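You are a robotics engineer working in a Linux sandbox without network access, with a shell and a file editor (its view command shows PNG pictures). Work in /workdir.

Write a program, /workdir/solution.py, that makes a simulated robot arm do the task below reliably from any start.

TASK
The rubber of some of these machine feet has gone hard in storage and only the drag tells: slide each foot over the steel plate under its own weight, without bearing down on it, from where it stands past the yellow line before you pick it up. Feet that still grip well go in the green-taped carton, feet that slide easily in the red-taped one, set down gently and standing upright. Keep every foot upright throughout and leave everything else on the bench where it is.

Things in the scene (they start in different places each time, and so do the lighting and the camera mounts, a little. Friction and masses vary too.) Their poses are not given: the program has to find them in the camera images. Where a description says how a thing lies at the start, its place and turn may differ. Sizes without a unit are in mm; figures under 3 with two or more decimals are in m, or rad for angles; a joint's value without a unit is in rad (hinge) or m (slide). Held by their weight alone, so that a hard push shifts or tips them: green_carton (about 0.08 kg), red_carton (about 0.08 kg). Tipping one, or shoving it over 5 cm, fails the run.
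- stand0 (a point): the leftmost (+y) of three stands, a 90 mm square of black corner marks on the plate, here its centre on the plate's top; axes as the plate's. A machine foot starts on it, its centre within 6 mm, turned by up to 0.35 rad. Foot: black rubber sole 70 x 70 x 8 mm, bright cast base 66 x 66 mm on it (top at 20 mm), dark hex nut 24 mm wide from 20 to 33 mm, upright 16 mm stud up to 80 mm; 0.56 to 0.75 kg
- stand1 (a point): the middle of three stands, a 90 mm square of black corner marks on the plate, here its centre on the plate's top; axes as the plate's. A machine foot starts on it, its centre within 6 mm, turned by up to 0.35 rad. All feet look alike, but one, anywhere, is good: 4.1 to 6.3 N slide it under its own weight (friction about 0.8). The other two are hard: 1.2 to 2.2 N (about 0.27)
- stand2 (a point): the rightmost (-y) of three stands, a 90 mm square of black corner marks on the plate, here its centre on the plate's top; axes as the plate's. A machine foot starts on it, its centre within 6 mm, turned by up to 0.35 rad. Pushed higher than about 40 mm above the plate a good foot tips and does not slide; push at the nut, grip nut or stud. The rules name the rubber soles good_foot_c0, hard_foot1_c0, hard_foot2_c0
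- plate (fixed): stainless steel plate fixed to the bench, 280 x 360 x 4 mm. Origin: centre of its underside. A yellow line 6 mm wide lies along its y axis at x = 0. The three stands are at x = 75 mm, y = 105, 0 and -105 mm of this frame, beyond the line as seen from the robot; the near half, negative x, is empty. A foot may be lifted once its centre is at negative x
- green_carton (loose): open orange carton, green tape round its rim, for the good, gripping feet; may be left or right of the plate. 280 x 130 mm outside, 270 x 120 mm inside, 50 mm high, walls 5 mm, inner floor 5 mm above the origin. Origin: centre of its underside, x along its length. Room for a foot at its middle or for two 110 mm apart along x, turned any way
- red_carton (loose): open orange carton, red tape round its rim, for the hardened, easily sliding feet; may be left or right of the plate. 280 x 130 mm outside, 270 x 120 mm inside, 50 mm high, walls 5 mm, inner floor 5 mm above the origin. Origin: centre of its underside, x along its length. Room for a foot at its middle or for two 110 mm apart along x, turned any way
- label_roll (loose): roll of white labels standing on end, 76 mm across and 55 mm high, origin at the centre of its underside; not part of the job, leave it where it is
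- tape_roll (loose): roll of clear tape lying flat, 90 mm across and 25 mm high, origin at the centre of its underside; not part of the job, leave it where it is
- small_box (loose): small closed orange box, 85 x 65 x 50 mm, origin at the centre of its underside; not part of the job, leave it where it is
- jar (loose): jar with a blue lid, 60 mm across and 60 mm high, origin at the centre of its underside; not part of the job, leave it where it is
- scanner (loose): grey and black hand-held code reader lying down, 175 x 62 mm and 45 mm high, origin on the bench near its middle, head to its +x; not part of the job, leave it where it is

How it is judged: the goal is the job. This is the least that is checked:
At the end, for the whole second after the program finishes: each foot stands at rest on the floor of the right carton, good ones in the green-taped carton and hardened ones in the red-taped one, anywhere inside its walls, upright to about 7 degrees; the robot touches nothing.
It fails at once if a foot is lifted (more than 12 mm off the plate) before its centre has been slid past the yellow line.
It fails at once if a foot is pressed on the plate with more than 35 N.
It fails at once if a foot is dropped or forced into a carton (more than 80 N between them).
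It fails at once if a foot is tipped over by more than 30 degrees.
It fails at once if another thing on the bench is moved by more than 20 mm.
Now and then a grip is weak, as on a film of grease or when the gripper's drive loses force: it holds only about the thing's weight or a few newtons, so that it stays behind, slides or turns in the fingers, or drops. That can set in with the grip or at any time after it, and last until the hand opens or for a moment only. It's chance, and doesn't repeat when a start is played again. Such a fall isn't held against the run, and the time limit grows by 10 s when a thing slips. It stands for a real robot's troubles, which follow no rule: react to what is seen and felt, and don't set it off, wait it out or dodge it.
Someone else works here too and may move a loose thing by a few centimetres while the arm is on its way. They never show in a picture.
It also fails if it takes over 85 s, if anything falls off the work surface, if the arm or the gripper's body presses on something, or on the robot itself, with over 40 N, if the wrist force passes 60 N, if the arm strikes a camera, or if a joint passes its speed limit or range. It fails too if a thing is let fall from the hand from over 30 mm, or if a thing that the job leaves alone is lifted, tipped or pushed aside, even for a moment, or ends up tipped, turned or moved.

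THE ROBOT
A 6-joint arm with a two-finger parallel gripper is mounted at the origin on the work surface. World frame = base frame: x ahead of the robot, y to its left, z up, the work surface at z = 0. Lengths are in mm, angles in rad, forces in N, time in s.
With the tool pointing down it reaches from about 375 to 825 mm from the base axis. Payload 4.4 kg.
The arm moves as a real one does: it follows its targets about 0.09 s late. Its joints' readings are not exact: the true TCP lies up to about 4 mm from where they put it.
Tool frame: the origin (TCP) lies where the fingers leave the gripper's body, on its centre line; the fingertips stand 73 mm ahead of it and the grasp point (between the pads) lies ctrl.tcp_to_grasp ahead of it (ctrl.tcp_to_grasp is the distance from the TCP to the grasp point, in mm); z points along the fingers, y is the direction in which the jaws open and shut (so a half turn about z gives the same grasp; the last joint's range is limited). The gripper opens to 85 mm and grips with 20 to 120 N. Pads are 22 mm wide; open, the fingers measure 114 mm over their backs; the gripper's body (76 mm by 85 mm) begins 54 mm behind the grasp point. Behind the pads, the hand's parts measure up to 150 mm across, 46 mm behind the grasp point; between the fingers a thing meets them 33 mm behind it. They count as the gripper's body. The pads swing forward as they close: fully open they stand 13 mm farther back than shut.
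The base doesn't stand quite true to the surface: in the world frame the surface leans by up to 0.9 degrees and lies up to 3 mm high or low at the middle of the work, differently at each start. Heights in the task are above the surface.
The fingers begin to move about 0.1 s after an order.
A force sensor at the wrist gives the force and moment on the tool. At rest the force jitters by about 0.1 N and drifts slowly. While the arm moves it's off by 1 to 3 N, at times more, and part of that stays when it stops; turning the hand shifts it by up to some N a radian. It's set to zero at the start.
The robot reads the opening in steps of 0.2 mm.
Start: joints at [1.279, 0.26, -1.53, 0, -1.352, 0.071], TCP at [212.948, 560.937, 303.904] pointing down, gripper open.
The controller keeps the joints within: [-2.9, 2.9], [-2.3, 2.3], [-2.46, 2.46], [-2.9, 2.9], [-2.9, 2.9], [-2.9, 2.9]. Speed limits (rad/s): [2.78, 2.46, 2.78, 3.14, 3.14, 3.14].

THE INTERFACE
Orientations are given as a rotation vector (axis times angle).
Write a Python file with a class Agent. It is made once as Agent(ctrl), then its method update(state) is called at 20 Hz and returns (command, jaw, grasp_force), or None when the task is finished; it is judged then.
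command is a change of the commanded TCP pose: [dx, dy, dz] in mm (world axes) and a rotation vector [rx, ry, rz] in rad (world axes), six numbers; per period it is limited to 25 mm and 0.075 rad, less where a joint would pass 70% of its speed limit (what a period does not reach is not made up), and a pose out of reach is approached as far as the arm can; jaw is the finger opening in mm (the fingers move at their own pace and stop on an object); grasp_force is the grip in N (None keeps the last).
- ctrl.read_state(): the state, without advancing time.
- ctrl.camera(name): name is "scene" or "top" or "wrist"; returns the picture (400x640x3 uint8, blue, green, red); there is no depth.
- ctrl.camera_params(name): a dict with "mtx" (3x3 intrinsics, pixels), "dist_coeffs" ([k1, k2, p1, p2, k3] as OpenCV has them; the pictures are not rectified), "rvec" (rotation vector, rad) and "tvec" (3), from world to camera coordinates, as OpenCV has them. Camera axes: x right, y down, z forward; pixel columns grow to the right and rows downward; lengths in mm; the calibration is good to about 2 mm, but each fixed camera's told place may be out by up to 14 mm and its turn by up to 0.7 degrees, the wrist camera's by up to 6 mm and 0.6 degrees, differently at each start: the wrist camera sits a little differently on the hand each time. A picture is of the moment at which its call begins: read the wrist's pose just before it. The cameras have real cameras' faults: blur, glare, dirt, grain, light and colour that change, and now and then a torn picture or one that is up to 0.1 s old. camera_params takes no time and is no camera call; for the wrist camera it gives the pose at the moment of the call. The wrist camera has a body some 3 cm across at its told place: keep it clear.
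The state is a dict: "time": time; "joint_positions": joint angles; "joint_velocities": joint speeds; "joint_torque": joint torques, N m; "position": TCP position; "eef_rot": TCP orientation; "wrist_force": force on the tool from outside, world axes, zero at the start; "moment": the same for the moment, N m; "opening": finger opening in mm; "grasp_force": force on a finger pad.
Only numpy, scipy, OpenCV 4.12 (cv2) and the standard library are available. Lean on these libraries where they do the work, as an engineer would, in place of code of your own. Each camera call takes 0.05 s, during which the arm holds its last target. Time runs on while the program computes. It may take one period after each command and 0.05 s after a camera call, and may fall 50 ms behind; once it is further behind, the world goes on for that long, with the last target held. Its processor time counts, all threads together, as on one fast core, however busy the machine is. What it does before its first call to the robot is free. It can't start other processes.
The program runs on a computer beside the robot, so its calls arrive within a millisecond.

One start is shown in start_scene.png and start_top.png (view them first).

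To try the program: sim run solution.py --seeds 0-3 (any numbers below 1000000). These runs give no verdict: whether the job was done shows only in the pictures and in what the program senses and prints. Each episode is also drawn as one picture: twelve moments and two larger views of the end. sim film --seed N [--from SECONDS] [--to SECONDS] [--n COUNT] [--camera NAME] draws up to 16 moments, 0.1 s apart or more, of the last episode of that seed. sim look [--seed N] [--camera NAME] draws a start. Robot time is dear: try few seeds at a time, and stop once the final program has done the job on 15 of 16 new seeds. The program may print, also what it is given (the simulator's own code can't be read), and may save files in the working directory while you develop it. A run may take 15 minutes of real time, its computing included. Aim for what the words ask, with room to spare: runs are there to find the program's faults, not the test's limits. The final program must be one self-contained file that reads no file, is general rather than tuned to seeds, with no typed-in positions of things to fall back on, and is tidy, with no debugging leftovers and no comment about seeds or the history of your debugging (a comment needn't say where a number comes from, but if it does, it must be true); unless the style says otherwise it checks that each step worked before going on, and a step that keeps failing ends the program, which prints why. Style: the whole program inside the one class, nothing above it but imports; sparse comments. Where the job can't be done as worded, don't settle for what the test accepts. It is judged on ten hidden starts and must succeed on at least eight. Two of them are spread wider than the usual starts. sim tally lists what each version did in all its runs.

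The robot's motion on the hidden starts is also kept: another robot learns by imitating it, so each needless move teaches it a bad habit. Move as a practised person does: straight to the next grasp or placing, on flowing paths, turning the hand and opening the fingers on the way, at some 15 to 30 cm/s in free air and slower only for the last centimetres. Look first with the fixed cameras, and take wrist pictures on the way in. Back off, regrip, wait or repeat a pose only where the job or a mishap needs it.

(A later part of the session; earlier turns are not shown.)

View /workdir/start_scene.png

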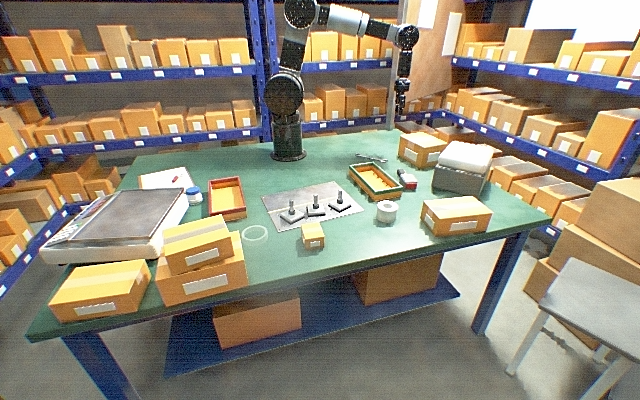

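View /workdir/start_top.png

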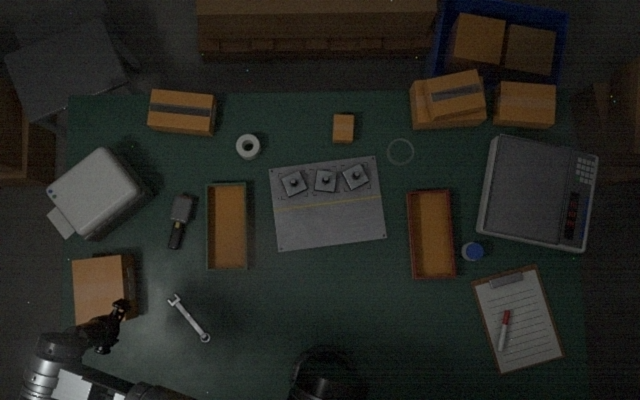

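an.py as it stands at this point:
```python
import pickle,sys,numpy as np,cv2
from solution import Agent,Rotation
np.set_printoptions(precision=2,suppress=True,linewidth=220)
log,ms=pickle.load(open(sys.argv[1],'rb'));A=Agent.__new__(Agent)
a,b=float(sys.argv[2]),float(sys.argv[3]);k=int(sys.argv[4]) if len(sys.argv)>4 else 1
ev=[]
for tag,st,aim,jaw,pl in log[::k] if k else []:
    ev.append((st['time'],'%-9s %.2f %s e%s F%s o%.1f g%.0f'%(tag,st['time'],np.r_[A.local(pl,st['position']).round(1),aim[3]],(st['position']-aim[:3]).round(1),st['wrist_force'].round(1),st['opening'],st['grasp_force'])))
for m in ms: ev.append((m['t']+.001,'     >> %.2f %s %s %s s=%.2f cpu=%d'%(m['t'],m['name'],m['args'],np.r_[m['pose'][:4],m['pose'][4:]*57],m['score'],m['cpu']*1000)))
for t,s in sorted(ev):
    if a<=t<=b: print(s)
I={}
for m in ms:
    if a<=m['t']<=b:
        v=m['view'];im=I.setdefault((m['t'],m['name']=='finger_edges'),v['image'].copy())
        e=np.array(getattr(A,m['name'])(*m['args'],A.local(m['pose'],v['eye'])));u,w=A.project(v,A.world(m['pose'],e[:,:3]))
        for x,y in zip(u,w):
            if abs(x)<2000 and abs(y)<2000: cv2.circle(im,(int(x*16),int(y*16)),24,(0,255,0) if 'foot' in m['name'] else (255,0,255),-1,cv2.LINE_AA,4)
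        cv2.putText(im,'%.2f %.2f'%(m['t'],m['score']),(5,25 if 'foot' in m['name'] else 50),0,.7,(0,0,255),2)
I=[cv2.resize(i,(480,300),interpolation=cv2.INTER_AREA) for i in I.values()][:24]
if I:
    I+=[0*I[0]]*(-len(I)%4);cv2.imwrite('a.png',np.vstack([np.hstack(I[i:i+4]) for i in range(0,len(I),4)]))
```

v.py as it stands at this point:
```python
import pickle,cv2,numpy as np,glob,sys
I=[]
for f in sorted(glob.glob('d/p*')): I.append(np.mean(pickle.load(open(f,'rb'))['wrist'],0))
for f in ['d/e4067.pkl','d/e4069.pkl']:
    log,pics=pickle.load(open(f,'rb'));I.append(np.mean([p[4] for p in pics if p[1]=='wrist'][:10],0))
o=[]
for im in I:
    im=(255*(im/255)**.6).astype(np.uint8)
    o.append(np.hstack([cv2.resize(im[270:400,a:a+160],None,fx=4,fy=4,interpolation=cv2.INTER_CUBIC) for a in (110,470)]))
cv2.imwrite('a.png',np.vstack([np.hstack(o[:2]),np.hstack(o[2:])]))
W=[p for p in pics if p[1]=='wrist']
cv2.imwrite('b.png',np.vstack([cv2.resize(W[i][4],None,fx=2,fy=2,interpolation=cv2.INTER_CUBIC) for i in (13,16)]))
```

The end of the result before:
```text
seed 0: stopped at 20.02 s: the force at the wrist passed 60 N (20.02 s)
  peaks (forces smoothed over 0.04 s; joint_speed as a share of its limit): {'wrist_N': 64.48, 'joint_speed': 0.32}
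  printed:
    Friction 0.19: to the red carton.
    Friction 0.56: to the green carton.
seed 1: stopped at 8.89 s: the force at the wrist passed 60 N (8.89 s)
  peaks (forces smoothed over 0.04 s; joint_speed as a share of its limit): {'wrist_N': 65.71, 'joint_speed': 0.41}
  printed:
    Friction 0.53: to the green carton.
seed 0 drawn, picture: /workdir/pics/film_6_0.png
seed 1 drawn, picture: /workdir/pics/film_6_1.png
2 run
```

```bash
cd /workdir; python3 - <<'E'
s=open('dbg.txt').read()
a=s.index("        if r is None or")
s=s[:a]+'''        pickle.dump((s.log,s.ms),s.f);s.f.flush();s.log=[];s.ms=[]
        if r is None: print('mount',s.mount.round(1))
        return r
'''
s=s.replace("super().__init__(c)","s.f=open('d/r%d.pkl'%os.getpid(),'wb');print(s.f.name);super().__init__(c)")
open('dbg.txt','w').write(s)
s=open('an.py').read()
s=s.replace("log,ms=pickle.load(open(sys.argv[1],'rb'));","from ld import load\nlog,ms=load(sys.argv[1]);")
open('an.py','w').write(s)
open('ld.py','w').write('''import pickle
def load(f):
    f=open(f,'rb');L=[];M=[]
    while 1:
        try: a,b=pickle.load(f)
        except Exception: return L,M
        L+=a;M+=b
''')
E
cat solution.py dbg.txt > dev.py; sim run dev.py --seeds 1
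```

View /workdir/pics/film_6_0.png

```text
seed 1: stopped at 8.89 s: the force at the wrist passed 60 N (8.89 s)
  peaks (forces smoothed over 0.04 s; joint_speed as a share of its limit): {'wrist_N': 65.71, 'joint_speed': 0.41}
  printed:
    d/r13064.pkl
    Friction 0.53: to the green carton.
seed 1 drawn, picture: /workdir/pics/film_7_1.png
1 run
```

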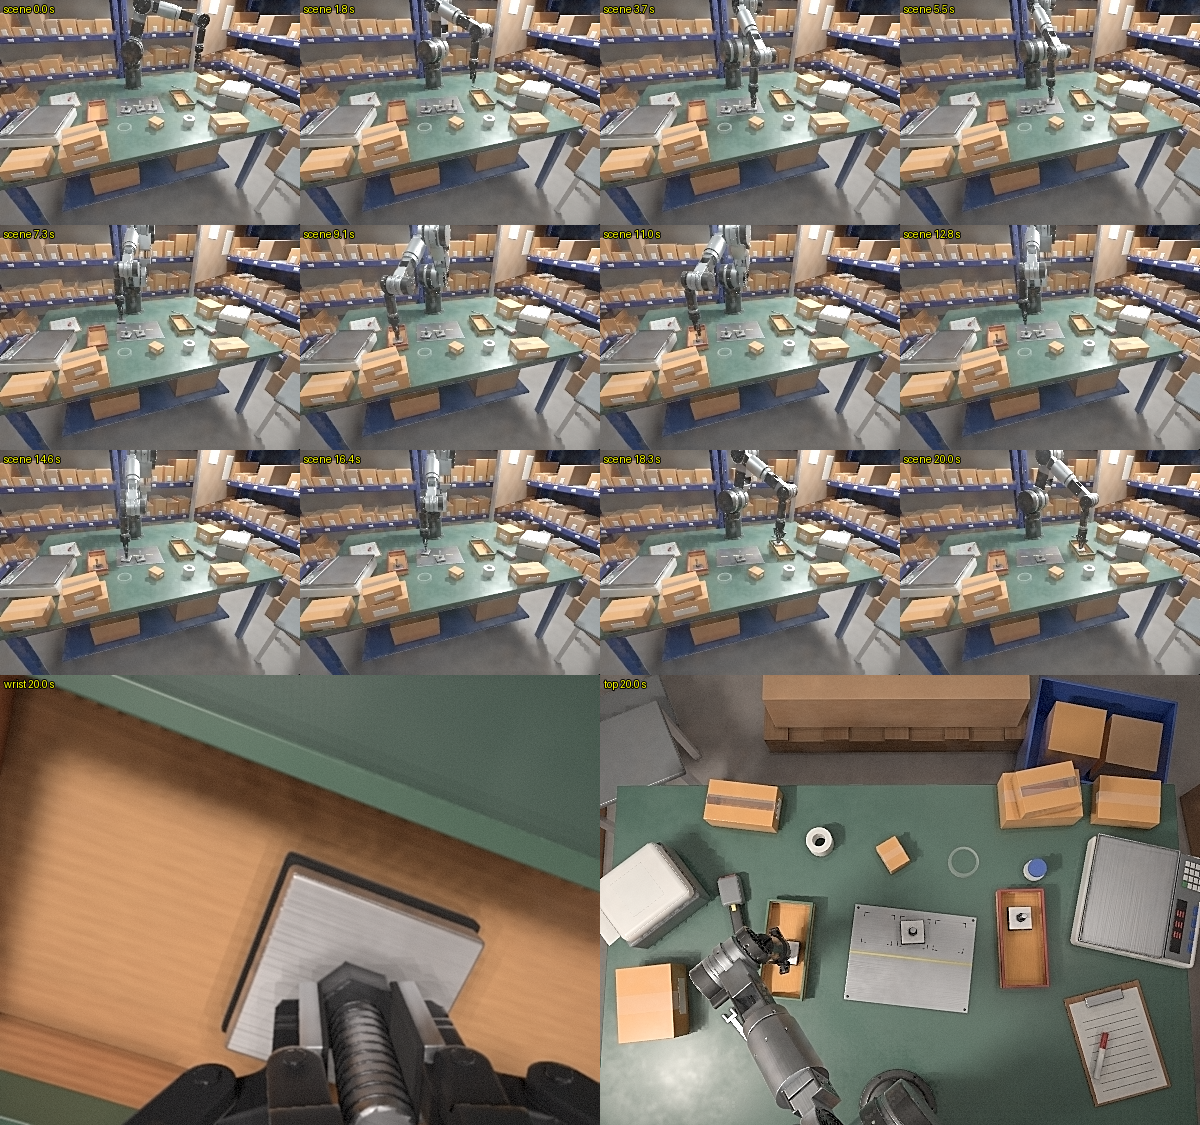

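```bash
cd /workdir; python3 an.py d/r13064.pkl 1.5 9
```

View /workdir/a.png

```text
fly_in    1.50 [-85.6  342.   249.1   -0.11] e[-21.2  27.8  10.3] F[ 0.2 -0.2 -0.4] o84.9 g0
fly_in    1.55 [-79.1 332.9 247.9  -0.1] e[-22.   29.2  11.5] F[-0.4  1.3  0.1] o84.9 g0
fly_in    1.60 [-71.6  322.8  246.9   -0.09] e[-21.8  29.7  12.8] F[-0.5  1.8 -0.8] o84.9 g0
fly_in    1.65 [-63.9  312.   245.7   -0.08] e[-21.3  29.6  13.9] F[-0.3  1.5 -0.2] o84.9 g0
fly_in    1.70 [-56.4  301.1  244.    -0.08] e[-21.   29.3  14.5] F[-0.3 -0.  -0. ] o84.9 g0
fly_in    1.75 [-49.3  290.   241.4   -0.06] e[-29.   38.7  16.7] F[-0.4  1.3 -0. ] o84.9 g0
     >> 1.75 finger_edges () [-2.34 -3.78 -0.48  0.    0.    0.  ] s=0.62 cpu=7
fly_in    1.85 [-36.7  266.9  234.1   -0.05] e[-22.6  26.6  11.6] F[0.9 0.4 1.6] o84.9 g0
fly_in    1.90 [-31.7  257.   230.2   -0.04] e[-24.9  27.1  10.1] F[0.1 1.1 0.6] o84.9 g0
fly_in    1.95 [-25.5  246.2  226.7   -0.03] e[-25.9  26.8   8.9] F[ 0.9  1.1 -0.7] o84.9 g0
fly_in    2.00 [-18.6  235.2  223.9   -0.02] e[-26.1  26.4   8.5] F[ 0.1  0.5 -0.6] o84.9 g0
fly_in    2.05 [-11.2  224.4  221.6   -0.01] e[-26.   26.1   8.4] F[0.1 0.5 0.2] o84.9 g0
fly_in    2.10 [ -3.6  213.7  219.4    0.01] e[-33.5  36.   11. ] F[-0.2  1.2 -0.1] o84.9 g0
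fly_in    2.20 [ 11.4  192.2  215.     0.02] e[-24.9  25.7   8.8] F[ 1.2  0.7 -0.8] o84.9 g0
fly_in    2.25 [ 17.7  183.1  212.7    0.03] e[-25.9  27.1   8.9] F[ 1.   1.4 -0.5] o84.9 g0
straddle  2.30 [ 18.7  204.6  212.5    0.05] e[-33.7  37.3  11.7] F[0.6 1.6 0.2] o84.9 g0
     >> 2.30 plate_edges () [524.93 -37.43   1.97   0.11  -0.86   0.57] s=0.36 cpu=15
straddle  2.40 [ 33.2  182.   208.     0.06] e[-24.2  26.5  10.2] F[ 0.9 -0.4  1. ] o84.9 g0
straddle  2.45 [ 39.2  172.4  205.5    0.07] e[-23.9  27.8  11.2] F[-0.   0.2  0.2] o84.9 g0
straddle  2.50 [ 45.8  161.9  202.9    0.08] e[-22.1  27.7  12.5] F[0.8 1.2 0.2] o79.5 g0
straddle  2.55 [ 55.7 144.6 199.2   0.1] e[-22.3  32.3  16.8] F[ 0.2  1.3 -0.3] o72.8 g0
     >> 2.55 foot_edges () [583.31  82.37   2.47   0.13   0.     0.  ] s=0.34 cpu=8
     >> 2.55 plate_edges () [519.76 -31.43   2.67   0.1   -1.47   1.05] s=0.40 cpu=11
straddle  2.65 [ 67.  122.8 191.5   0.1] e[-10.6  15.8  11.6] F[ 1.3 -0.1  0.8] o58.6 g0
straddle  2.70 [ 70.1 115.2 187.1   0.1] e[-7.2 10.2  9.5] F[ 0.9 -0.4  0.6] o51.1 g0
straddle  2.75 [ 71.3  108.9  183.6    0.11] e[-3.5  3.2 10.7] F[ 0.9 -0.4  0.6] o48.1 g0
     >> 2.75 foot_edges () [584.41  82.38   2.27   0.14   0.     0.  ] s=0.39 cpu=7
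     >> 2.75 plate_edges () [521.17 -31.73   2.02   0.1   -1.06   0.87] s=0.41 cpu=12
straddle  2.85 [ 72.7  102.4  177.3    0.11] e[-0.9 -4.1  8.8] F[ 0.4 -0.6 -0.3] o48.1 g0
straddle  2.90 [ 74.   102.5  176.1    0.11] e[ 0.6 -4.4 13.5] F[-0.1  0.  -0.1] o48.1 g0
straddle  2.95 [ 76.1  102.9  174.8    0.11] e[ 2.7 -3.6 27. ] F[-0.6  0.   0.5] o48.1 g0
     >> 2.95 foot_edges () [588.42  84.27   2.9    0.13   0.     0.  ] s=0.39 cpu=8
     >> 2.95 plate_edges () [525.31 -29.62   3.08   0.1   -1.05   0.63] s=0.42 cpu=11
straddle  3.05 [ 78.9  105.3  169.4    0.11] e[ 5.  -0.9 28.9] F[0.3 0.1 0.6] o48.1 g0
straddle  3.10 [ 79.   106.2  163.7    0.11] e[ 4.8 -0.1 30. ] F[0.4 0.5 1. ] o48.1 g0
straddle  3.15 [ 78.8  106.   155.     0.11] e[ 4.4  0.3 33.2] F[0.8 0.7 1.4] o48.1 g0
     >> 3.15 foot_edges () [584.59  82.76   2.88   0.13   0.     0.  ] s=0.38 cpu=8
     >> 3.15 plate_edges () [520.89 -30.82   4.38   0.1   -0.78   0.03] s=0.39 cpu=12
straddle  3.25 [ 75.3  105.8  134.5    0.11] e[ 0.9 -0.2 17.1] F[ 0.5  1.1 -1.3] o48.1 g0
straddle  3.30 [ 73.7  105.7  125.7    0.11] e[-0.8 -0.6 11.9] F[-0.1  0.6 -0.8] o48.1 g0
straddle  3.35 [ 73.1  105.6  118.4    0.11] e[-1.4 -0.9 10.4] F[-0.4 -0.1 -0.8] o48.1 g0
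     >> 3.35 foot_edges () [585.1   83.83   2.88   0.14   0.     0.  ] s=0.31 cpu=15
straddle  3.45 [ 72.7  105.5  108.7    0.11] e[-1.9 -1.1  3.4] F[ 0.1  0.6 -0.4] o48.1 g0
straddle  3.50 [ 73.1  105.6  106.6    0.11] e[-1.6 -1.3  3.7] F[ 0.2  0.7 -0.7] o48.1 g0
straddle  3.55 [ 74.1  105.8  105.5    0.11] e[-0.8 -1.2  4.6] F[ 0.6  0.8 -0.4] o48.1 g0
straddle  3.60 [ 75.   106.3  104.8    0.11] e[-0.  -0.9  5.4] F[ 0.6  0.5 -0.5] o48.1 g0
straddle  3.65 [ 75.8  106.7  104.1    0.11] e[ 0.6 -0.6  5.6] F[ 0.5  0.5 -0.3] o48.1 g0
straddle  3.70 [ 76.2  107.1  103.2    0.11] e[ 0.9 -0.2  5.2] F[ 0.5  0.2 -0.3] o48.1 g0
straddle  3.75 [ 76.3  107.7  102.     0.11] e[0.9 0.3 4.2] F[ 0.9  0.8 -0.2] o48.1 g0
straddle  3.80 [ 76.2  107.9  100.8    0.11] e[0.8 0.5 3. ] F[ 0.7  0.7 -0.1] o48.1 g0
slide     3.85 [ 75.9  108.    99.7    0.11] e[0.6 0.5 1.9] F[ 0.5  0.8 -0.4] o48.1 g0
slide     3.90 [ 75.7  107.9   98.8    0.11] e[0.7 0.5 1. ] F[ 0.1  0.6 -0. ] o48.1 g0
slide     3.95 [ 75.5  107.9   98.3    0.11] e[1.4 0.6 0.5] F[ 0.3  0.5 -0.2] o48.1 g0
slide     4.00 [ 75.3  107.9   98.1    0.11] e[2.8 0.7 0.3] F[0.5 0.7 0.3] o48.1 g0
slide     4.05 [ 74.7  107.8   97.6    0.11] e[ 4.6  0.8 -0.3] F[0.6 0.9 0.4] o48.1 g0
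slide     4.10 [ 73.4  107.7   96.5    0.11] e[ 6.5  0.9 -1.5] F[ 0.6  0.7 -0.2] o48.1 g0
slide     4.15 [ 71.2  107.5   95.     0.11] e[ 7.9  0.8 -3.1] F[1.  0.2 0.2] o48.1 g0
slide     4.20 [ 68.1  107.4   93.7    0.11] e[ 8.7  0.8 -4.4] F[ 0.7  0.2 -0.3] o48.1 g0
slide     4.25 [ 64.3  107.4   93.     0.11] e[ 9.   0.8 -5.1] F[ 0.6  0.1 -0.5] o48.1 g0
slide     4.30 [ 60.5  107.5   93.3    0.11] e[ 9.1  0.9 -5. ] F[ 0.8  0.8 -1.6] o48.1 g0
slide     4.35 [ 56.4  107.5   94.4    0.11] e[ 9.   1.  -3.9] F[ 2.6  0.7 -2.2] o48.1 g1
slide     4.40 [ 52.6  107.6   96.     0.11] e[ 9.2  1.1 -2.3] F[ 2.8  0.9 -2.3] o48.1 g1
slide     4.45 [ 49.1  107.7   98.     0.11] e[ 9.7  1.2 -0.5] F[ 2.4  0.5 -1.9] o48.1 g1
slide     4.50 [ 45.8  107.8   99.7    0.11] e[10.3  1.4  1.2] F[ 2.9  0.9 -1.7] o48.1 g1
slide     4.55 [ 42.5  107.9  101.     0.11] e[11.   1.6  2.4] F[ 3.5  1.  -1.8] o48.1 g1
slide     4.60 [ 38.9  108.   101.6    0.11] e[11.5  1.7  2.9] F[ 3.4  0.6 -1.9] o48.1 g1
slide     4.65 [ 35.1  108.   101.5    0.11] e[11.6  1.7  2.8] F[ 4.   0.4 -0.8] o48.1 g2
slide     4.70 [ 31.2  107.9  101.1    0.11] e[11.7  1.7  2.3] F[6.7 0.6 4.5] o48.1 g3
slide     4.75 [ 27.6  108.   100.7    0.11] e[12.1  1.7  1.8] F[10.   1.6 10.3] o48.1 g5
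slide     4.80 [ 23.7  107.9  100.4    0.11] e[12.3  1.7  1.5] F[ 9.9  1.6 11.2] o48.1 g5
slide     4.85 [ 19.8  107.9  100.3    0.11] e[12.3  1.7  1.3] F[8.6 1.4 8.6] o48.1 g4
slide     4.90 [ 15.8  107.9  100.3    0.11] e[12.3  1.7  1.2] F[ 9.2  1.5 10.1] o48.1 g5
slide     4.95 [ 11.8  107.9  100.4    0.11] e[12.3  1.7  1.2] F[8.8 0.9 9. ] o48.1 g4
slide     5.00 [  7.7  107.9  100.5    0.11] e[12.2  1.7  1.2] F[7.9 0.9 8.2] o48.1 g4
slide     5.05 [  3.6  107.9  100.6    0.11] e[12.1  1.7  1.2] F[7.3 1.3 7.1] o48.1 g4
slide     5.10 [ -0.5  107.9  100.6    0.11] e[12.   1.7  1.2] F[7.8 1.6 6.8] o48.1 g4
slide     5.15 [ -4.6  107.9  100.7    0.11] e[11.9  1.6  1.2] F[7.8 1.1 7.1] o48.1 g4
slide     5.20 [ -8.6  107.9  100.7    0.11] e[11.9  1.6  1.2] F[7.5 1.4 6.9] o48.1 g4
slide     5.25 [-12.6  107.9  100.8    0.11] e[11.9  1.6  1.1] F[7.5 1.6 5.9] o48.1 g4
slide     5.30 [-16.6  107.9  100.8    0.11] e[11.8  1.6  1.1] F[7.4 0.9 6.7] o48.1 g4
slide     5.35 [-20.6  107.9  100.9    0.11] e[11.3  1.6  1.1] F[7.4 0.6 6.5] o48.1 g4
slide     5.40 [-24.6  107.9  100.9    0.11] e[10.3  1.5  1.1] F[7.2 0.8 6. ] o48.1 g4
slide     5.45 [-28.5  107.9  101.     0.11] e[8.7 1.3 1.2] F[7.  1.1 5.4] o48.1 g3
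slide     5.50 [-32.2  107.9  101.1    0.11] e[6.6 1.1 1.2] F[6.  0.8 4.4] o48.1 g3
grip      5.55 [-35.3  107.8  101.3    0.11] e[4.2 0.8 1.4] F[5.3 0.9 2.8] o48.1 g2
grip      5.60 [-37.8  107.8  101.4    0.11] e[2.1 0.5 1.5] F[3.6 1.3 0.5] o48.1 g2
grip      5.65 [-39.5  107.8  101.6    0.11] e[0.5 0.3 1.6] F[ 3.1  0.8 -0.9] o48.1 g2
grip      5.70 [-39.7  107.8  101.8    0.11] e[0.3 0.4 1.9] F[8.7 1.2 8.3] o42.2 g4
grip      5.75 [-39.4  107.9  101.9    0.11] e[0.6 0.5 1.9] F[10.2  1.8  9.1] o34.9 g5
grip      5.80 [-39.3  107.9  101.9    0.11] e[0.6 0.5 1.9] F[9.5 1.5 9.5] o27.3 g4
grip      5.85 [-39.4  107.9  101.9    0.11] e[0.6 0.5 2. ] F[-2.8  0.3 25.8] o21.1 g44
deliver   5.90 [-39.4  107.9  101.9    0.11] e[0.6 0.4 1.8] F[-2.3  0.8 30.2] o20.9 g43
deliver   5.95 [-39.4  107.9  101.9    0.11] e[0.6 0.4 1.2] F[-2.3  0.8 29.9] o20.9 g43
deliver   6.00 [-39.4  107.9  101.9    0.11] e[ 0.5  0.4 -0.5] F[-2.4  0.6 30. ] o20.9 g43
deliver   6.05 [-39.4  107.9  101.9    0.11] e[ 0.5  0.4 -3.5] F[-2.2  0.9 30. ] o20.9 g43
deliver   6.10 [-39.4  107.9  101.9    0.11] e[ 0.5  0.4 -7.9] F[-2.6  0.5 25.9] o20.9 g43
deliver   6.15 [-39.6  107.9  102.3    0.11] e[  0.2   0.3 -13.4] F[ 2.4  1.3 -6.2] o20.6 g44
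deliver   6.20 [-41.2  107.7  103.7    0.11] e[ -1.3  -0.3 -18.8] F[ 0.7  1.2 -7.6] o20.6 g44
deliver   6.25 [-43.6  107.3  106.4    0.11] e[ -3.2  -1.9 -23.3] F[ 0.   0.9 -7.6] o20.6 g44
deliver   6.30 [-45.7  107.1  110.8    0.11] e[ -4.1  -4.7 -25.9] F[-0.1 -0.1 -8.7] o20.6 g44
deliver   6.35 [-46.7  107.4  117.2    0.11] e[ -2.9  -8.7 -26. ] F[-1.1 -0.5 -8.8] o20.6 g44
deliver   6.40 [-46.4  108.8  125.6    0.11] e[  0.8 -13.6 -23.3] F[-0.1  0.1 -7.3] o20.6 g44
deliver   6.45 [-45.3  111.8  135.     0.11] e[  6.1 -18.8 -18.6] F[ 1.2 -1.1 -7.4] o20.6 g44
deliver   6.50 [-44.8 117.1 144.3   0.1] e[ 17.6 -34.1 -15.1] F[ 2.2 -2.2 -6.7] o20.6 g44
     >> 6.50 foot_edges () [464.97  77.33  40.93   0.16   0.     0.  ] s=0.30 cpu=11
deliver   6.60 [-45.5 134.3 161.1   0.1] e[ 21.3 -28.3   0.3] F[ 1.  -0.1 -5.9] o20.6 g44
deliver   6.65 [-46.7  144.4  167.     0.09] e[ 25.4 -29.6   5.4] F[ 2.5 -1.8 -5.1] o20.6 g44
deliver   6.70 [-50.7  156.7  170.3    0.07] e[ 26.5 -29.1   8.3] F[ 0.3 -1.6 -4.9] o20.6 g44
deliver   6.75 [-56.3  169.6  171.6    0.05] e[ 25.9 -28.3   9.2] F[ 1.1  0.6 -5.6] o20.6 g44
deliver   6.80 [-62.6  182.2  171.7    0.03] e[ 24.7 -27.7   9. ] F[-0.3  1.2 -7.8] o20.6 g44
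deliver   6.85 [-68.9  194.5  171.3    0.01] e[ 23.5 -27.5   8.3] F[-0.1  1.  -7.5] o20.6 g44
deliver   6.90 [-74.9  206.5  171.    -0.02] e[ 22.6 -27.4   7.6] F[ 0.1  0.2 -7.5] o20.6 g44
deliver   6.95 [-80.5  218.5  170.8   -0.04] e[ 22.1 -27.3   7. ] F[-1.3  0.6 -6.7] o20.6 g44
deliver   7.00 [-85.8  230.6  170.8   -0.07] e[ 21.5 -26.5   6.8] F[-0.2  0.1 -7.1] o20.6 g44
deliver   7.05 [-91.  242.7 171.   -0.1] e[ 25.6 -32.5   5.8] F[ 1.4 -0.5 -7.4] o20.6 g44
     >> 7.05 carton_edges ('green',) [361.02 249.25   6.99  -0.04   0.     0.  ] s=0.38 cpu=16
deliver   7.15 [-101.3   266.6   171.7    -0.11] e[ 17.6 -15.9   5.3] F[-0.4  3.2 -6.7] o20.6 g44
deliver   7.20 [-105.5   275.2   172.     -0.11] e[ 16.8 -11.8   4. ] F[-0.3  0.8 -7.4] o20.6 g44
deliver   7.25 [-109.9  283.2  172.5   -0.1] e[17.9 -8.8  1.1] F[ 0.5  0.7 -7.3] o20.6 g44
     >> 7.25 carton_edges ('green',) [362.68 255.02   3.6   -0.05   0.     0.  ] s=0.46 cpu=24
deliver   7.35 [-118.2  295.1  174.4   -0.1] e[10.2  0.7  2. ] F[-1.   1.6 -6.6] o20.6 g44
deliver   7.40 [-121.3  297.4  175.5   -0.1] e[7.8 1.2 2.6] F[ 0.   0.9 -6.8] o20.6 g44
set_down  7.45 [-124.3  298.3  176.4   -0.1] e[ 4.7 -0.6  4.7] F[-0.2  0.4 -6.3] o20.6 g44
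     >> 7.45 carton_edges ('green',) [360.38 253.94   4.1   -0.04   0.     0.  ] s=0.46 cpu=27
set_down  7.55 [-127.6  299.3  177.6   -0.1] e[ 1.1 -0.6  7.7] F[-0.7  0.  -6.5] o20.6 g44
set_down  7.60 [-127.9  299.7  177.5   -0.1] e[ 0.8 -0.6 10.7] F[ 0.3  0.5 -6.3] o20.6 g44
set_down  7.65 [-128.3  299.7  176.6   -0.1] e[ 0.9 -0.4 20.2] F[ 0.6  0.2 -5.8] o20.6 g44
     >> 7.65 carton_edges ('green',) [362.37 253.77   3.48  -0.04   0.     0.  ] s=0.48 cpu=23
set_down  7.75 [-127.8  300.6  171.5   -0.1] e[ 1.4  0.7 21.7] F[-0.4 -0.6 -5.1] o20.6 g44
set_down  7.80 [-126.6  301.5  167.1   -0.1] e[ 2.5  1.9 23.9] F[ 0.1  0.4 -4.4] o20.6 g44
set_down  7.85 [-126.1  301.9  160.4   -0.1] e[ 2.7  2.6 28.6] F[ 0.2  1.5 -5.4] o20.6 g44
     >> 7.85 carton_edges ('green',) [362.42 254.05   3.87  -0.04   0.     0.  ] s=0.43 cpu=24
set_down  7.95 [-128.9  300.   143.2   -0.1] e[-0.   0.5 15.8] F[ 0.4  0.1 -6.9] o20.6 g44
set_down  8.00 [-130.4  299.   135.7   -0.1] e[-1.5 -0.7 11.8] F[-1.  -0.1 -7.2] o20.6 g44
set_down  8.05 [-130.8  298.7  129.3   -0.1] e[-2.  -1.   8.2] F[-0.5  0.9 -8.2] o20.6 g44
set_down  8.10 [-131.   298.5  124.2   -0.1] e[-2.1 -1.2  5.5] F[-0.4  0.2 -7.5] o20.6 g44
set_down  8.15 [-130.9  298.6  120.6   -0.1] e[-2.  -1.2  3.9] F[ 0.2 -0.1 -7.5] o20.6 g44
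set_down  8.20 [-130.4  299.   118.3   -0.1] e[-1.6 -0.8  3.2] F[ 0.1  0.7 -7.7] o20.6 g44
set_down  8.25 [-129.7  299.4  116.8   -0.1] e[-1.  -0.3  3.2] F[-0.3  0.4 -7.2] o20.6 g44
set_down  8.30 [-129.1  299.9  115.9   -0.1] e[-0.4  0.2  3.5] F[-0.1  0.5 -6.6] o20.6 g44
set_down  8.35 [-128.6  300.2  115.3   -0.1] e[0.1 0.6 4. ] F[ 0.1  0.2 -6.8] o20.6 g44
set_down  8.40 [-128.2  300.4  114.7   -0.1] e[0.4 0.8 4.5] F[ 0.4  0.3 -6.5] o20.6 g44
set_down  8.45 [-128.   300.6  114.    -0.1] e[0.6 1.  4.9] F[ 0.4  0.4 -6.8] o20.6 g44
set_down  8.50 [-128.   300.6  113.1   -0.1] e[0.6 1.  5.1] F[ 0.3  0.3 -6.6] o20.6 g44
set_down  8.55 [-128.   300.6  112.    -0.1] e[0.6 1.  5.1] F[ 0.1  0.5 -6.5] o20.6 g44
set_down  8.60 [-128.1  300.5  110.7   -0.1] e[0.5 0.9 4.9] F[-0.1  0.8 -6.9] o20.6 g44
set_down  8.65 [-128.3  300.4  109.3   -0.1] e[0.4 0.8 4.6] F[-0.   0.4 -6.8] o20.6 g44
set_down  8.70 [-128.4  300.3  107.8   -0.1] e[0.2 0.7 4.2] F[ 0.1  0.2 -7. ] o20.6 g44
set_down  8.75 [-128.6  300.2  106.3   -0.1] e[0.  0.5 3.8] F[ 0.4  0.3 -6.8] o20.6 g44
set_down  8.80 [-128.7  300.1  104.9   -0.1] e[-0.1  0.4  3.5] F[-1.   1.8 -4.1] o20.6 g45
set_down  8.85 [-128.7  300.1  104.    -0.1] e[0. 0. 0.] F[-6.9 -0.2 56.4] o20.6 g51
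```

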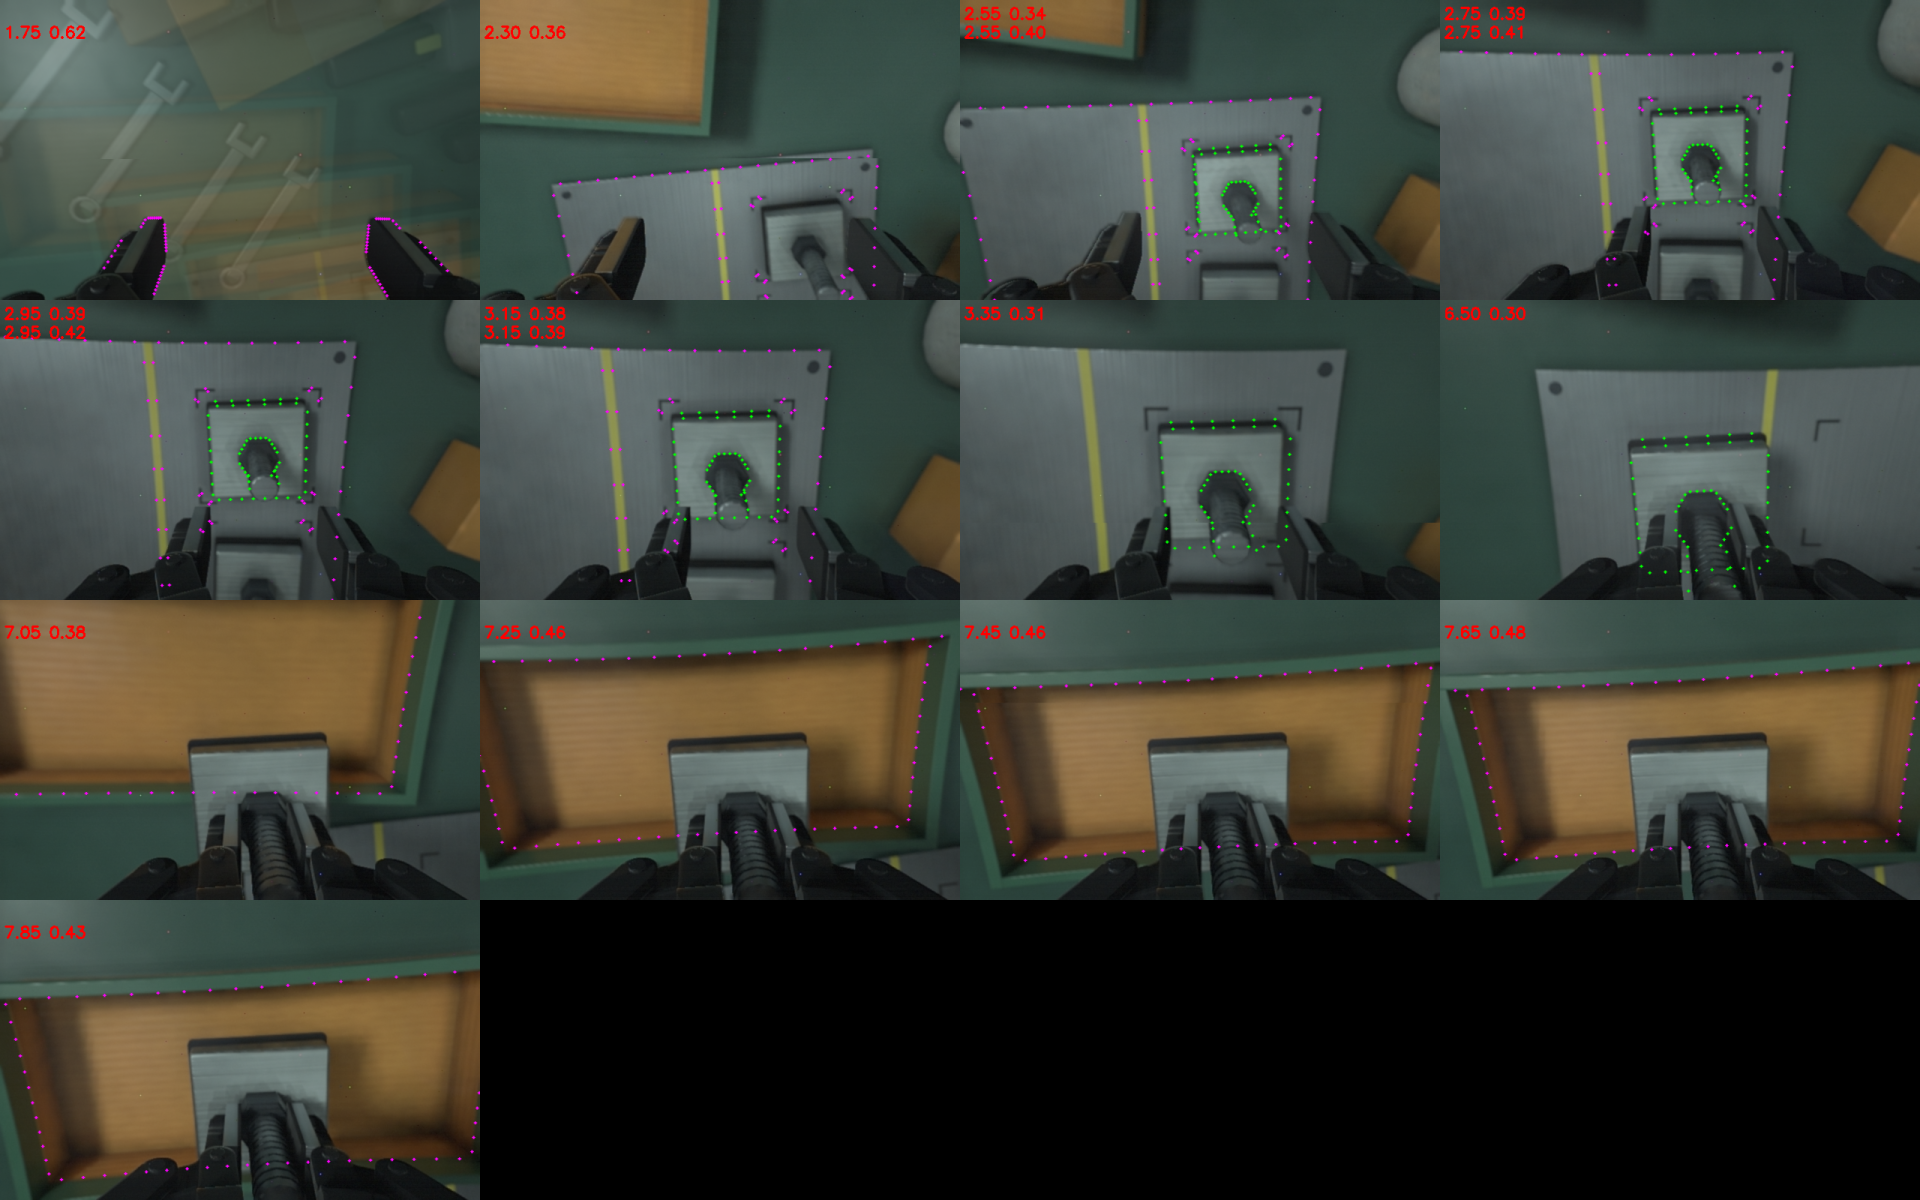

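```bash
cd /workdir; cat > idn.py <<'E'
import pickle,numpy as np
from scipy.optimize import least_squares
np.set_printoptions(precision=4,suppress=True,linewidth=200)
a,b,c,d=374.887,516.158,293.627,347.773
def ik(p):
    r=np.hypot(p[...,0],p[...,1]);h=p[...,2]+c-d;q3=-np.arccos((r*r+h*h-a*a-b*b)/(2*a*b))
    return np.stack([np.arctan2(p[...,1],p[...,0]),np.arctan2(r,h)-np.arctan2(b*np.sin(-q3),a+b*np.cos(q3)),q3],-1)
def fk(q):
    r=a*np.sin(q[...,1])+b*np.sin(q[...,1]-q[...,2]);return np.stack([r*np.cos(q[...,0]),r*np.sin(q[...,0]),d-c+a*np.cos(q[...,1])+b*np.cos(q[...,1]-q[...,2])],-1)
if __name__=='__main__':
    log=pickle.load(open('d/e4067.pkl','rb'))[0]
    for i in range(62,150):
        t,st,p=log[i];qc=ik(log[i+1][2]);q=st['joint_positions'][:3]
        print(t,'%.2f'%st['time'],(qc[1:]*1000).round(1),(q[1:]*1000).round(1),((q-qc)[1:]*1000).round(1),st['joint_torque'][1:3].round(1),(st['joint_velocities'][1:3]*1000).round())
E
python3 idn.py
```

```text
dn 3.90 [  365.8 -1598.7] [  344.  -1577.5] [-21.7  21.2] [26.3 -5.7] [33. -6.]
dn 3.95 [  373.5 -1604.5] [  346.8 -1579.1] [-26.7  25.4] [ 44.5 -20.1] [ 78. -58.]
dn 4.00 [  381.3 -1609.7] [  352.1 -1583.7] [-29.2  26. ] [ 46.4 -20. ] [ 134. -119.]
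dn 4.05 [  388.5 -1614.2] [  360. -1591.] [-28.5  23.2] [ 33.  -10.1] [ 178. -167.]
dn 4.10 [  394.4 -1617.7] [  369.7 -1599.7] [-24.7  18. ] [7.5 3.2] [ 210. -176.]
dn 4.15 [  398.4 -1620. ] [  380.4 -1608.1] [-18.   11.9] [-24.9  14.6] [ 217. -153.]
dn 4.20 [  399.9 -1620.8] [  390.9 -1614.9] [-9.   5.8] [-59.5  21.9] [ 198. -113.]
dn 4.25 [  399.9 -1620.8] [  399.7 -1619.6] [-0.2  1.2] [-92.1  25.1] [157. -72.]
dn 4.30 [  399.9 -1620.8] [  405.9 -1621.9] [ 6.  -1.1] [-113.3   24.4] [ 92. -23.]
dn 4.35 [  399.9 -1620.8] [  408.7 -1622.2] [ 8.8 -1.4] [-112.1   22.1] [23.  0.]
dn 4.40 [  399.9 -1620.8] [  408.7 -1622.2] [ 8.8 -1.4] [-113.7   24.6] [-5. -4.]
dn 4.45 [  399.9 -1620.8] [  408.2 -1622.2] [ 8.3 -1.4] [-117.8   26.9] [-14.  -5.]
dn 4.50 [  399.9 -1620.8] [  407.  -1622.2] [ 7.1 -1.4] [-114.8   29. ] [-29.  -2.]
dn 4.55 [  399.9 -1620.8] [  405.4 -1622.2] [ 5.5 -1.4] [-107.9   31.1] [-33.   2.]
dn 4.60 [  399.9 -1620.8] [  403.5 -1622.2] [ 3.6 -1.4] [-99.9  33.1] [-39.  -1.]
dn 4.65 [  399.9 -1620.8] [  401.7 -1622.2] [ 1.8 -1.4] [-93.1  35.2] [-34.  -2.]
dn 4.70 [  399.9 -1620.8] [  400.2 -1622.2] [ 0.3 -1.4] [-88.8  37.3] [-27.   0.]
dn 4.75 [  399.9 -1620.8] [  399.2 -1622.2] [-0.7 -1.4] [-87.4  39.4] [-14.  -2.]
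dn 4.80 [  399.9 -1620.8] [  398.7 -1622.2] [-1.2 -1.4] [-89.3  41.3] [-7.  2.]
dn 4.85 [  399.9 -1620.8] [  398.6 -1622.2] [-1.3 -1.4] [-92.1  43.4] [2. 1.]
dn 4.90 [  399.9 -1620.8] [  398.6 -1622.2] [-1.3 -1.4] [-92.2  45.4] [-0. -1.]
dn 4.95 [  399.9 -1620.8] [  398.6 -1622.2] [-1.3 -1.4] [-92.1  47.4] [-4.  1.]
dn 5.00 [  399.9 -1620.8] [  398.6 -1622.2] [-1.3 -1.4] [-92.2  49.4] [-2. -2.]
dn 5.05 [  389.5 -1634.5] [  398.6 -1622.2] [ 9.1 12.3] [-92.1  51.4] [-0.  3.]
drag 5.15 [  379.  -1648.1] [  398.5 -1622.2] [19.5 25.9] [-135.6   25.6] [-8. -2.]
drag 5.20 [  368.6 -1661.6] [  397.  -1622.7] [28.4 38.9] [-189.1  -28.3] [-58. -41.]
drag 5.25 [  358.2 -1675. ] [  392.  -1627.4] [33.9 47.6] [-202.5  -49. ] [-141. -158.]
drag 5.30 [  347.7 -1688.4] [  383.3 -1638.6] [35.5 49.7] [-186.6  -41.6] [-210. -279.]
drag 5.35 [  337.3 -1701.6] [  371.3 -1654.8] [34.  46.8] [-156.3  -21.3] [-264. -351.]
drag 5.40 [  326.9 -1714.8] [  357.6 -1673.1] [30.7 41.7] [-123.1   -1.6] [-287. -366.]
drag 5.45 [  316.4 -1728. ] [  343.3 -1691. ] [26.9 37. ] [-95.1  10.1] [-280. -342.]
drag 5.50 [  306. -1741.] [  329.6 -1707. ] [23.6 34. ] [-76.5  12.7] [-266. -299.]
drag 5.55 [  295.5 -1754. ] [  317. -1721.] [21.5 33. ] [-68.5   9. ] [-237. -262.]
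drag 5.60 [  285.1 -1766.9] [  305.9 -1733.5] [20.8 33.4] [-69.7   2.7] [-207. -241.]
drag 5.65 [  274.6 -1779.8] [  296.  -1745.5] [21.4 34.3] [-77.2  -2.6] [-189. -235.]
drag 5.70 [  264.1 -1792.6] [  287.  -1757.5] [22.9 35.1] [-87.9  -5.4] [-177. -242.]
drag 5.75 [  253.6 -1805.3] [  278.3 -1770. ] [24.7 35.4] [-98.5  -5.5] [-171. -252.]
drag 5.80 [  243. -1818.] [  269.6 -1782.9] [26.6 35.1] [-106.7   -4.1] [-176. -262.]
drag 5.85 [  232.5 -1830.6] [  260.5 -1796. ] [28.  34.6] [-111.2   -2.2] [-187. -263.]
drag 5.90 [  221.9 -1843.1] [  250.9 -1809.1] [29. 34.] [-111.8   -0.7] [-198. -265.]
drag 5.95 [  211.3 -1855.6] [  240.6 -1822.1] [29.3 33.5] [-109.2   -0.1] [-210. -259.]
drag 6.00 [  200.7 -1868. ] [  229.8 -1834.8] [29.2 33.2] [-104.5   -0.3] [-222. -252.]
drag 6.05 [  190.  -1880.4] [  218.7 -1847.4] [28.7 33.1] [-98.9  -0.8] [-224. -249.]
drag 6.10 [  179.3 -1892.7] [  207.5 -1859.7] [28.1 33. ] [-93.6  -1.5] [-228. -243.]
drag 6.15 [  168.6 -1905. ] [  196.2 -1872. ] [27.6 33. ] [-89.6  -2.1] [-226. -248.]
drag 6.20 [  157.8 -1917.2] [  185.1 -1884.3] [27.2 32.9] [-86.9  -2.2] [-221. -244.]
drag 6.25 [  157.8 -1917.2] [  174.1 -1896.6] [16.3 20.6] [-85.9  -2.2] [-216. -244.]
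w 6.30 [  157.8 -1917.2] [  163.5 -1908.7] [5.6 8.6] [-43.7  18.7] [-204. -226.]
w 6.35 [  157.8 -1917.2] [  154.7 -1918. ] [-3.1 -0.8] [ 6.7 41.4] [-142. -142.]
w 6.40 [  157.8 -1917.2] [  149.7 -1922.3] [-8.2 -5.1] [17.6 40.9] [-61. -34.]
w 6.45 [  157.8 -1917.2] [  148.5 -1922.7] [-9.4 -5.4] [ 5.5 39.1] [ 7. -5.]
w 6.50 [  157.8 -1917.2] [  148.9 -1922.7] [-8.9 -5.5] [ 9.2 45.3] [19. -1.]
w 6.55 [  157.8 -1917.2] [  150.  -1922.7] [-7.8 -5.5] [ 5.5 51. ] [28.  3.]
w 6.60 [  157.8 -1917.2] [  151.6 -1922.7] [-6.2 -5.5] [-2.1 56.6] [36.  2.]
w 6.65 [  157.8 -1917.2] [  153.5 -1922.7] [-4.3 -5.5] [-10.3  62.1] [35.  2.]
w 6.70 [  157.8 -1917.2] [  155.3 -1922.6] [-2.6 -5.4] [-17.2  65.6] [32.  5.]
w 6.75 [  157.8 -1917.2] [  156.7 -1921.9] [-1.1 -4.7] [-21.4  63.8] [22. 19.]
w 6.80 [  157.8 -1917.2] [  157.6 -1920.7] [-0.2 -3.5] [-22.3  60.7] [11. 26.]
w 6.85 [  157.8 -1917.2] [  158.  -1919.5] [ 0.2 -2.2] [-20.  58.] [ 2. 23.]
w 6.90 [  157.8 -1917.2] [  158.1 -1918.4] [ 0.3 -1.2] [-17.6  56.5] [ 2. 19.]
w 6.95 [  157.8 -1917.2] [  158.1 -1917.7] [ 0.3 -0.5] [-17.6  56.2] [-0.  9.]
w 7.00 [  157.8 -1917.2] [  158.1 -1917.4] [ 0.3 -0.2] [-17.6  56.9] [2. 4.]
w 7.05 [  157.8 -1917.2] [  158.1 -1917.3] [ 0.3 -0.1] [-17.7  57.8] [-1. -1.]
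w 7.10 [  157.8 -1917.2] [  158.1 -1917.3] [ 0.3 -0.1] [-17.6  58.2] [-1. -1.]
w 7.15 [  157.8 -1917.2] [  158.1 -1917.3] [ 0.3 -0.1] [-17.7  58.4] [-1.  2.]
w 7.20 [  157.8 -1917.2] [  158.1 -1917.3] [ 0.3 -0.1] [-17.6  58.8] [1. 0.]
w 7.25 [  157.8 -1917.2] [  158.1 -1917.3] [ 0.3 -0.1] [-17.6  59. ] [2. 1.]
close 7.35 [  157.8 -1917.2] [  158.1 -1917.3] [ 0.3 -0.1] [-17.6  59.7] [ 1. -1.]
close 7.40 [  157.8 -1917.2] [  158.1 -1917.3] [ 0.3 -0.1] [-17.6  60. ] [0. 2.]
close 7.45 [  157.8 -1917.2] [  158.1 -1917.3] [ 0.3 -0.1] [-17.6  60.2] [-1. -1.]
close 7.50 [  157.8 -1917.2] [  158.1 -1917.3] [ 0.3 -0.1] [-17.7  60.6] [0. 1.]
close 7.55 [  157.8 -1917.2] [  158.1 -1917.3] [ 0.3 -0.1] [-17.6  60.9] [-1.  0.]
close 7.60 [  157.8 -1917.2] [  158.1 -1917.3] [ 0.3 -0.1] [-17.6  61.2] [-1.  3.]
close 7.65 [  157.8 -1917.2] [  158.1 -1917.3] [ 0.3 -0.1] [-17.6  61.5] [-2. -2.]
close 7.70 [  157.8 -1917.2] [  158.1 -1917.3] [ 0.3 -0.1] [-17.6  61.9] [-1.  2.]
close 7.75 [  157.8 -1917.2] [  158.1 -1917.3] [ 0.3 -0.1] [-17.6  62.1] [-3. -0.]
close 7.80 [  157.8 -1917.2] [  158.1 -1917.3] [ 0.3 -0.1] [-17.6  62.4] [-3. -1.]
close 7.85 [  157.8 -1917.2] [  158.1 -1917.3] [ 0.3 -0.1] [-17.6  62.8] [-0. -2.]
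close 7.90 [  157.8 -1917.2] [  158.1 -1917.3] [ 0.3 -0.1] [-17.7  63.1] [ 1. -5.]
close 7.95 [  157.8 -1917.2] [  158.1 -1917.3] [ 0.3 -0.1] [-17.6  63.3] [-1.  0.]
close 8.00 [  157.8 -1917.2] [  158.1 -1917.3] [ 0.3 -0.1] [-17.6  63.6] [-1. -1.]
close 8.05 [  157.8 -1917.2] [  158.1 -1917.3] [ 0.3 -0.1] [-17.6  64. ] [-2.  4.]
close 8.10 [  157.8 -1917.2] [  158.1 -1917.3] [ 0.3 -0.1] [-17.6  64.1] [-5.  1.]
close 8.15 [  157.8 -1917.2] [  158.1 -1917.3] [ 0.3 -0.1] [-17.6  64.1] [ 2. -3.]
close 8.20 [  157.8 -1917.2] [  158.1 -1917.3] [ 0.3 -0.1] [-17.6  64.1] [-1.  0.]
close 8.25 [  157.8 -1917.2] [  158.1 -1917.3] [ 0.3 -0.1] [-17.6  64. ] [ 1. -1.]
close 8.30 [  159.5 -1915.3] [  158.1 -1917.3] [-1.4 -2.1] [-17.6  64.1] [ 2. -0.]
mv 8.40 [  164.5 -1909.7] [  158.1 -1917.3] [-6.3 -7.6] [-9.7 66.2] [-1.  8.]
```

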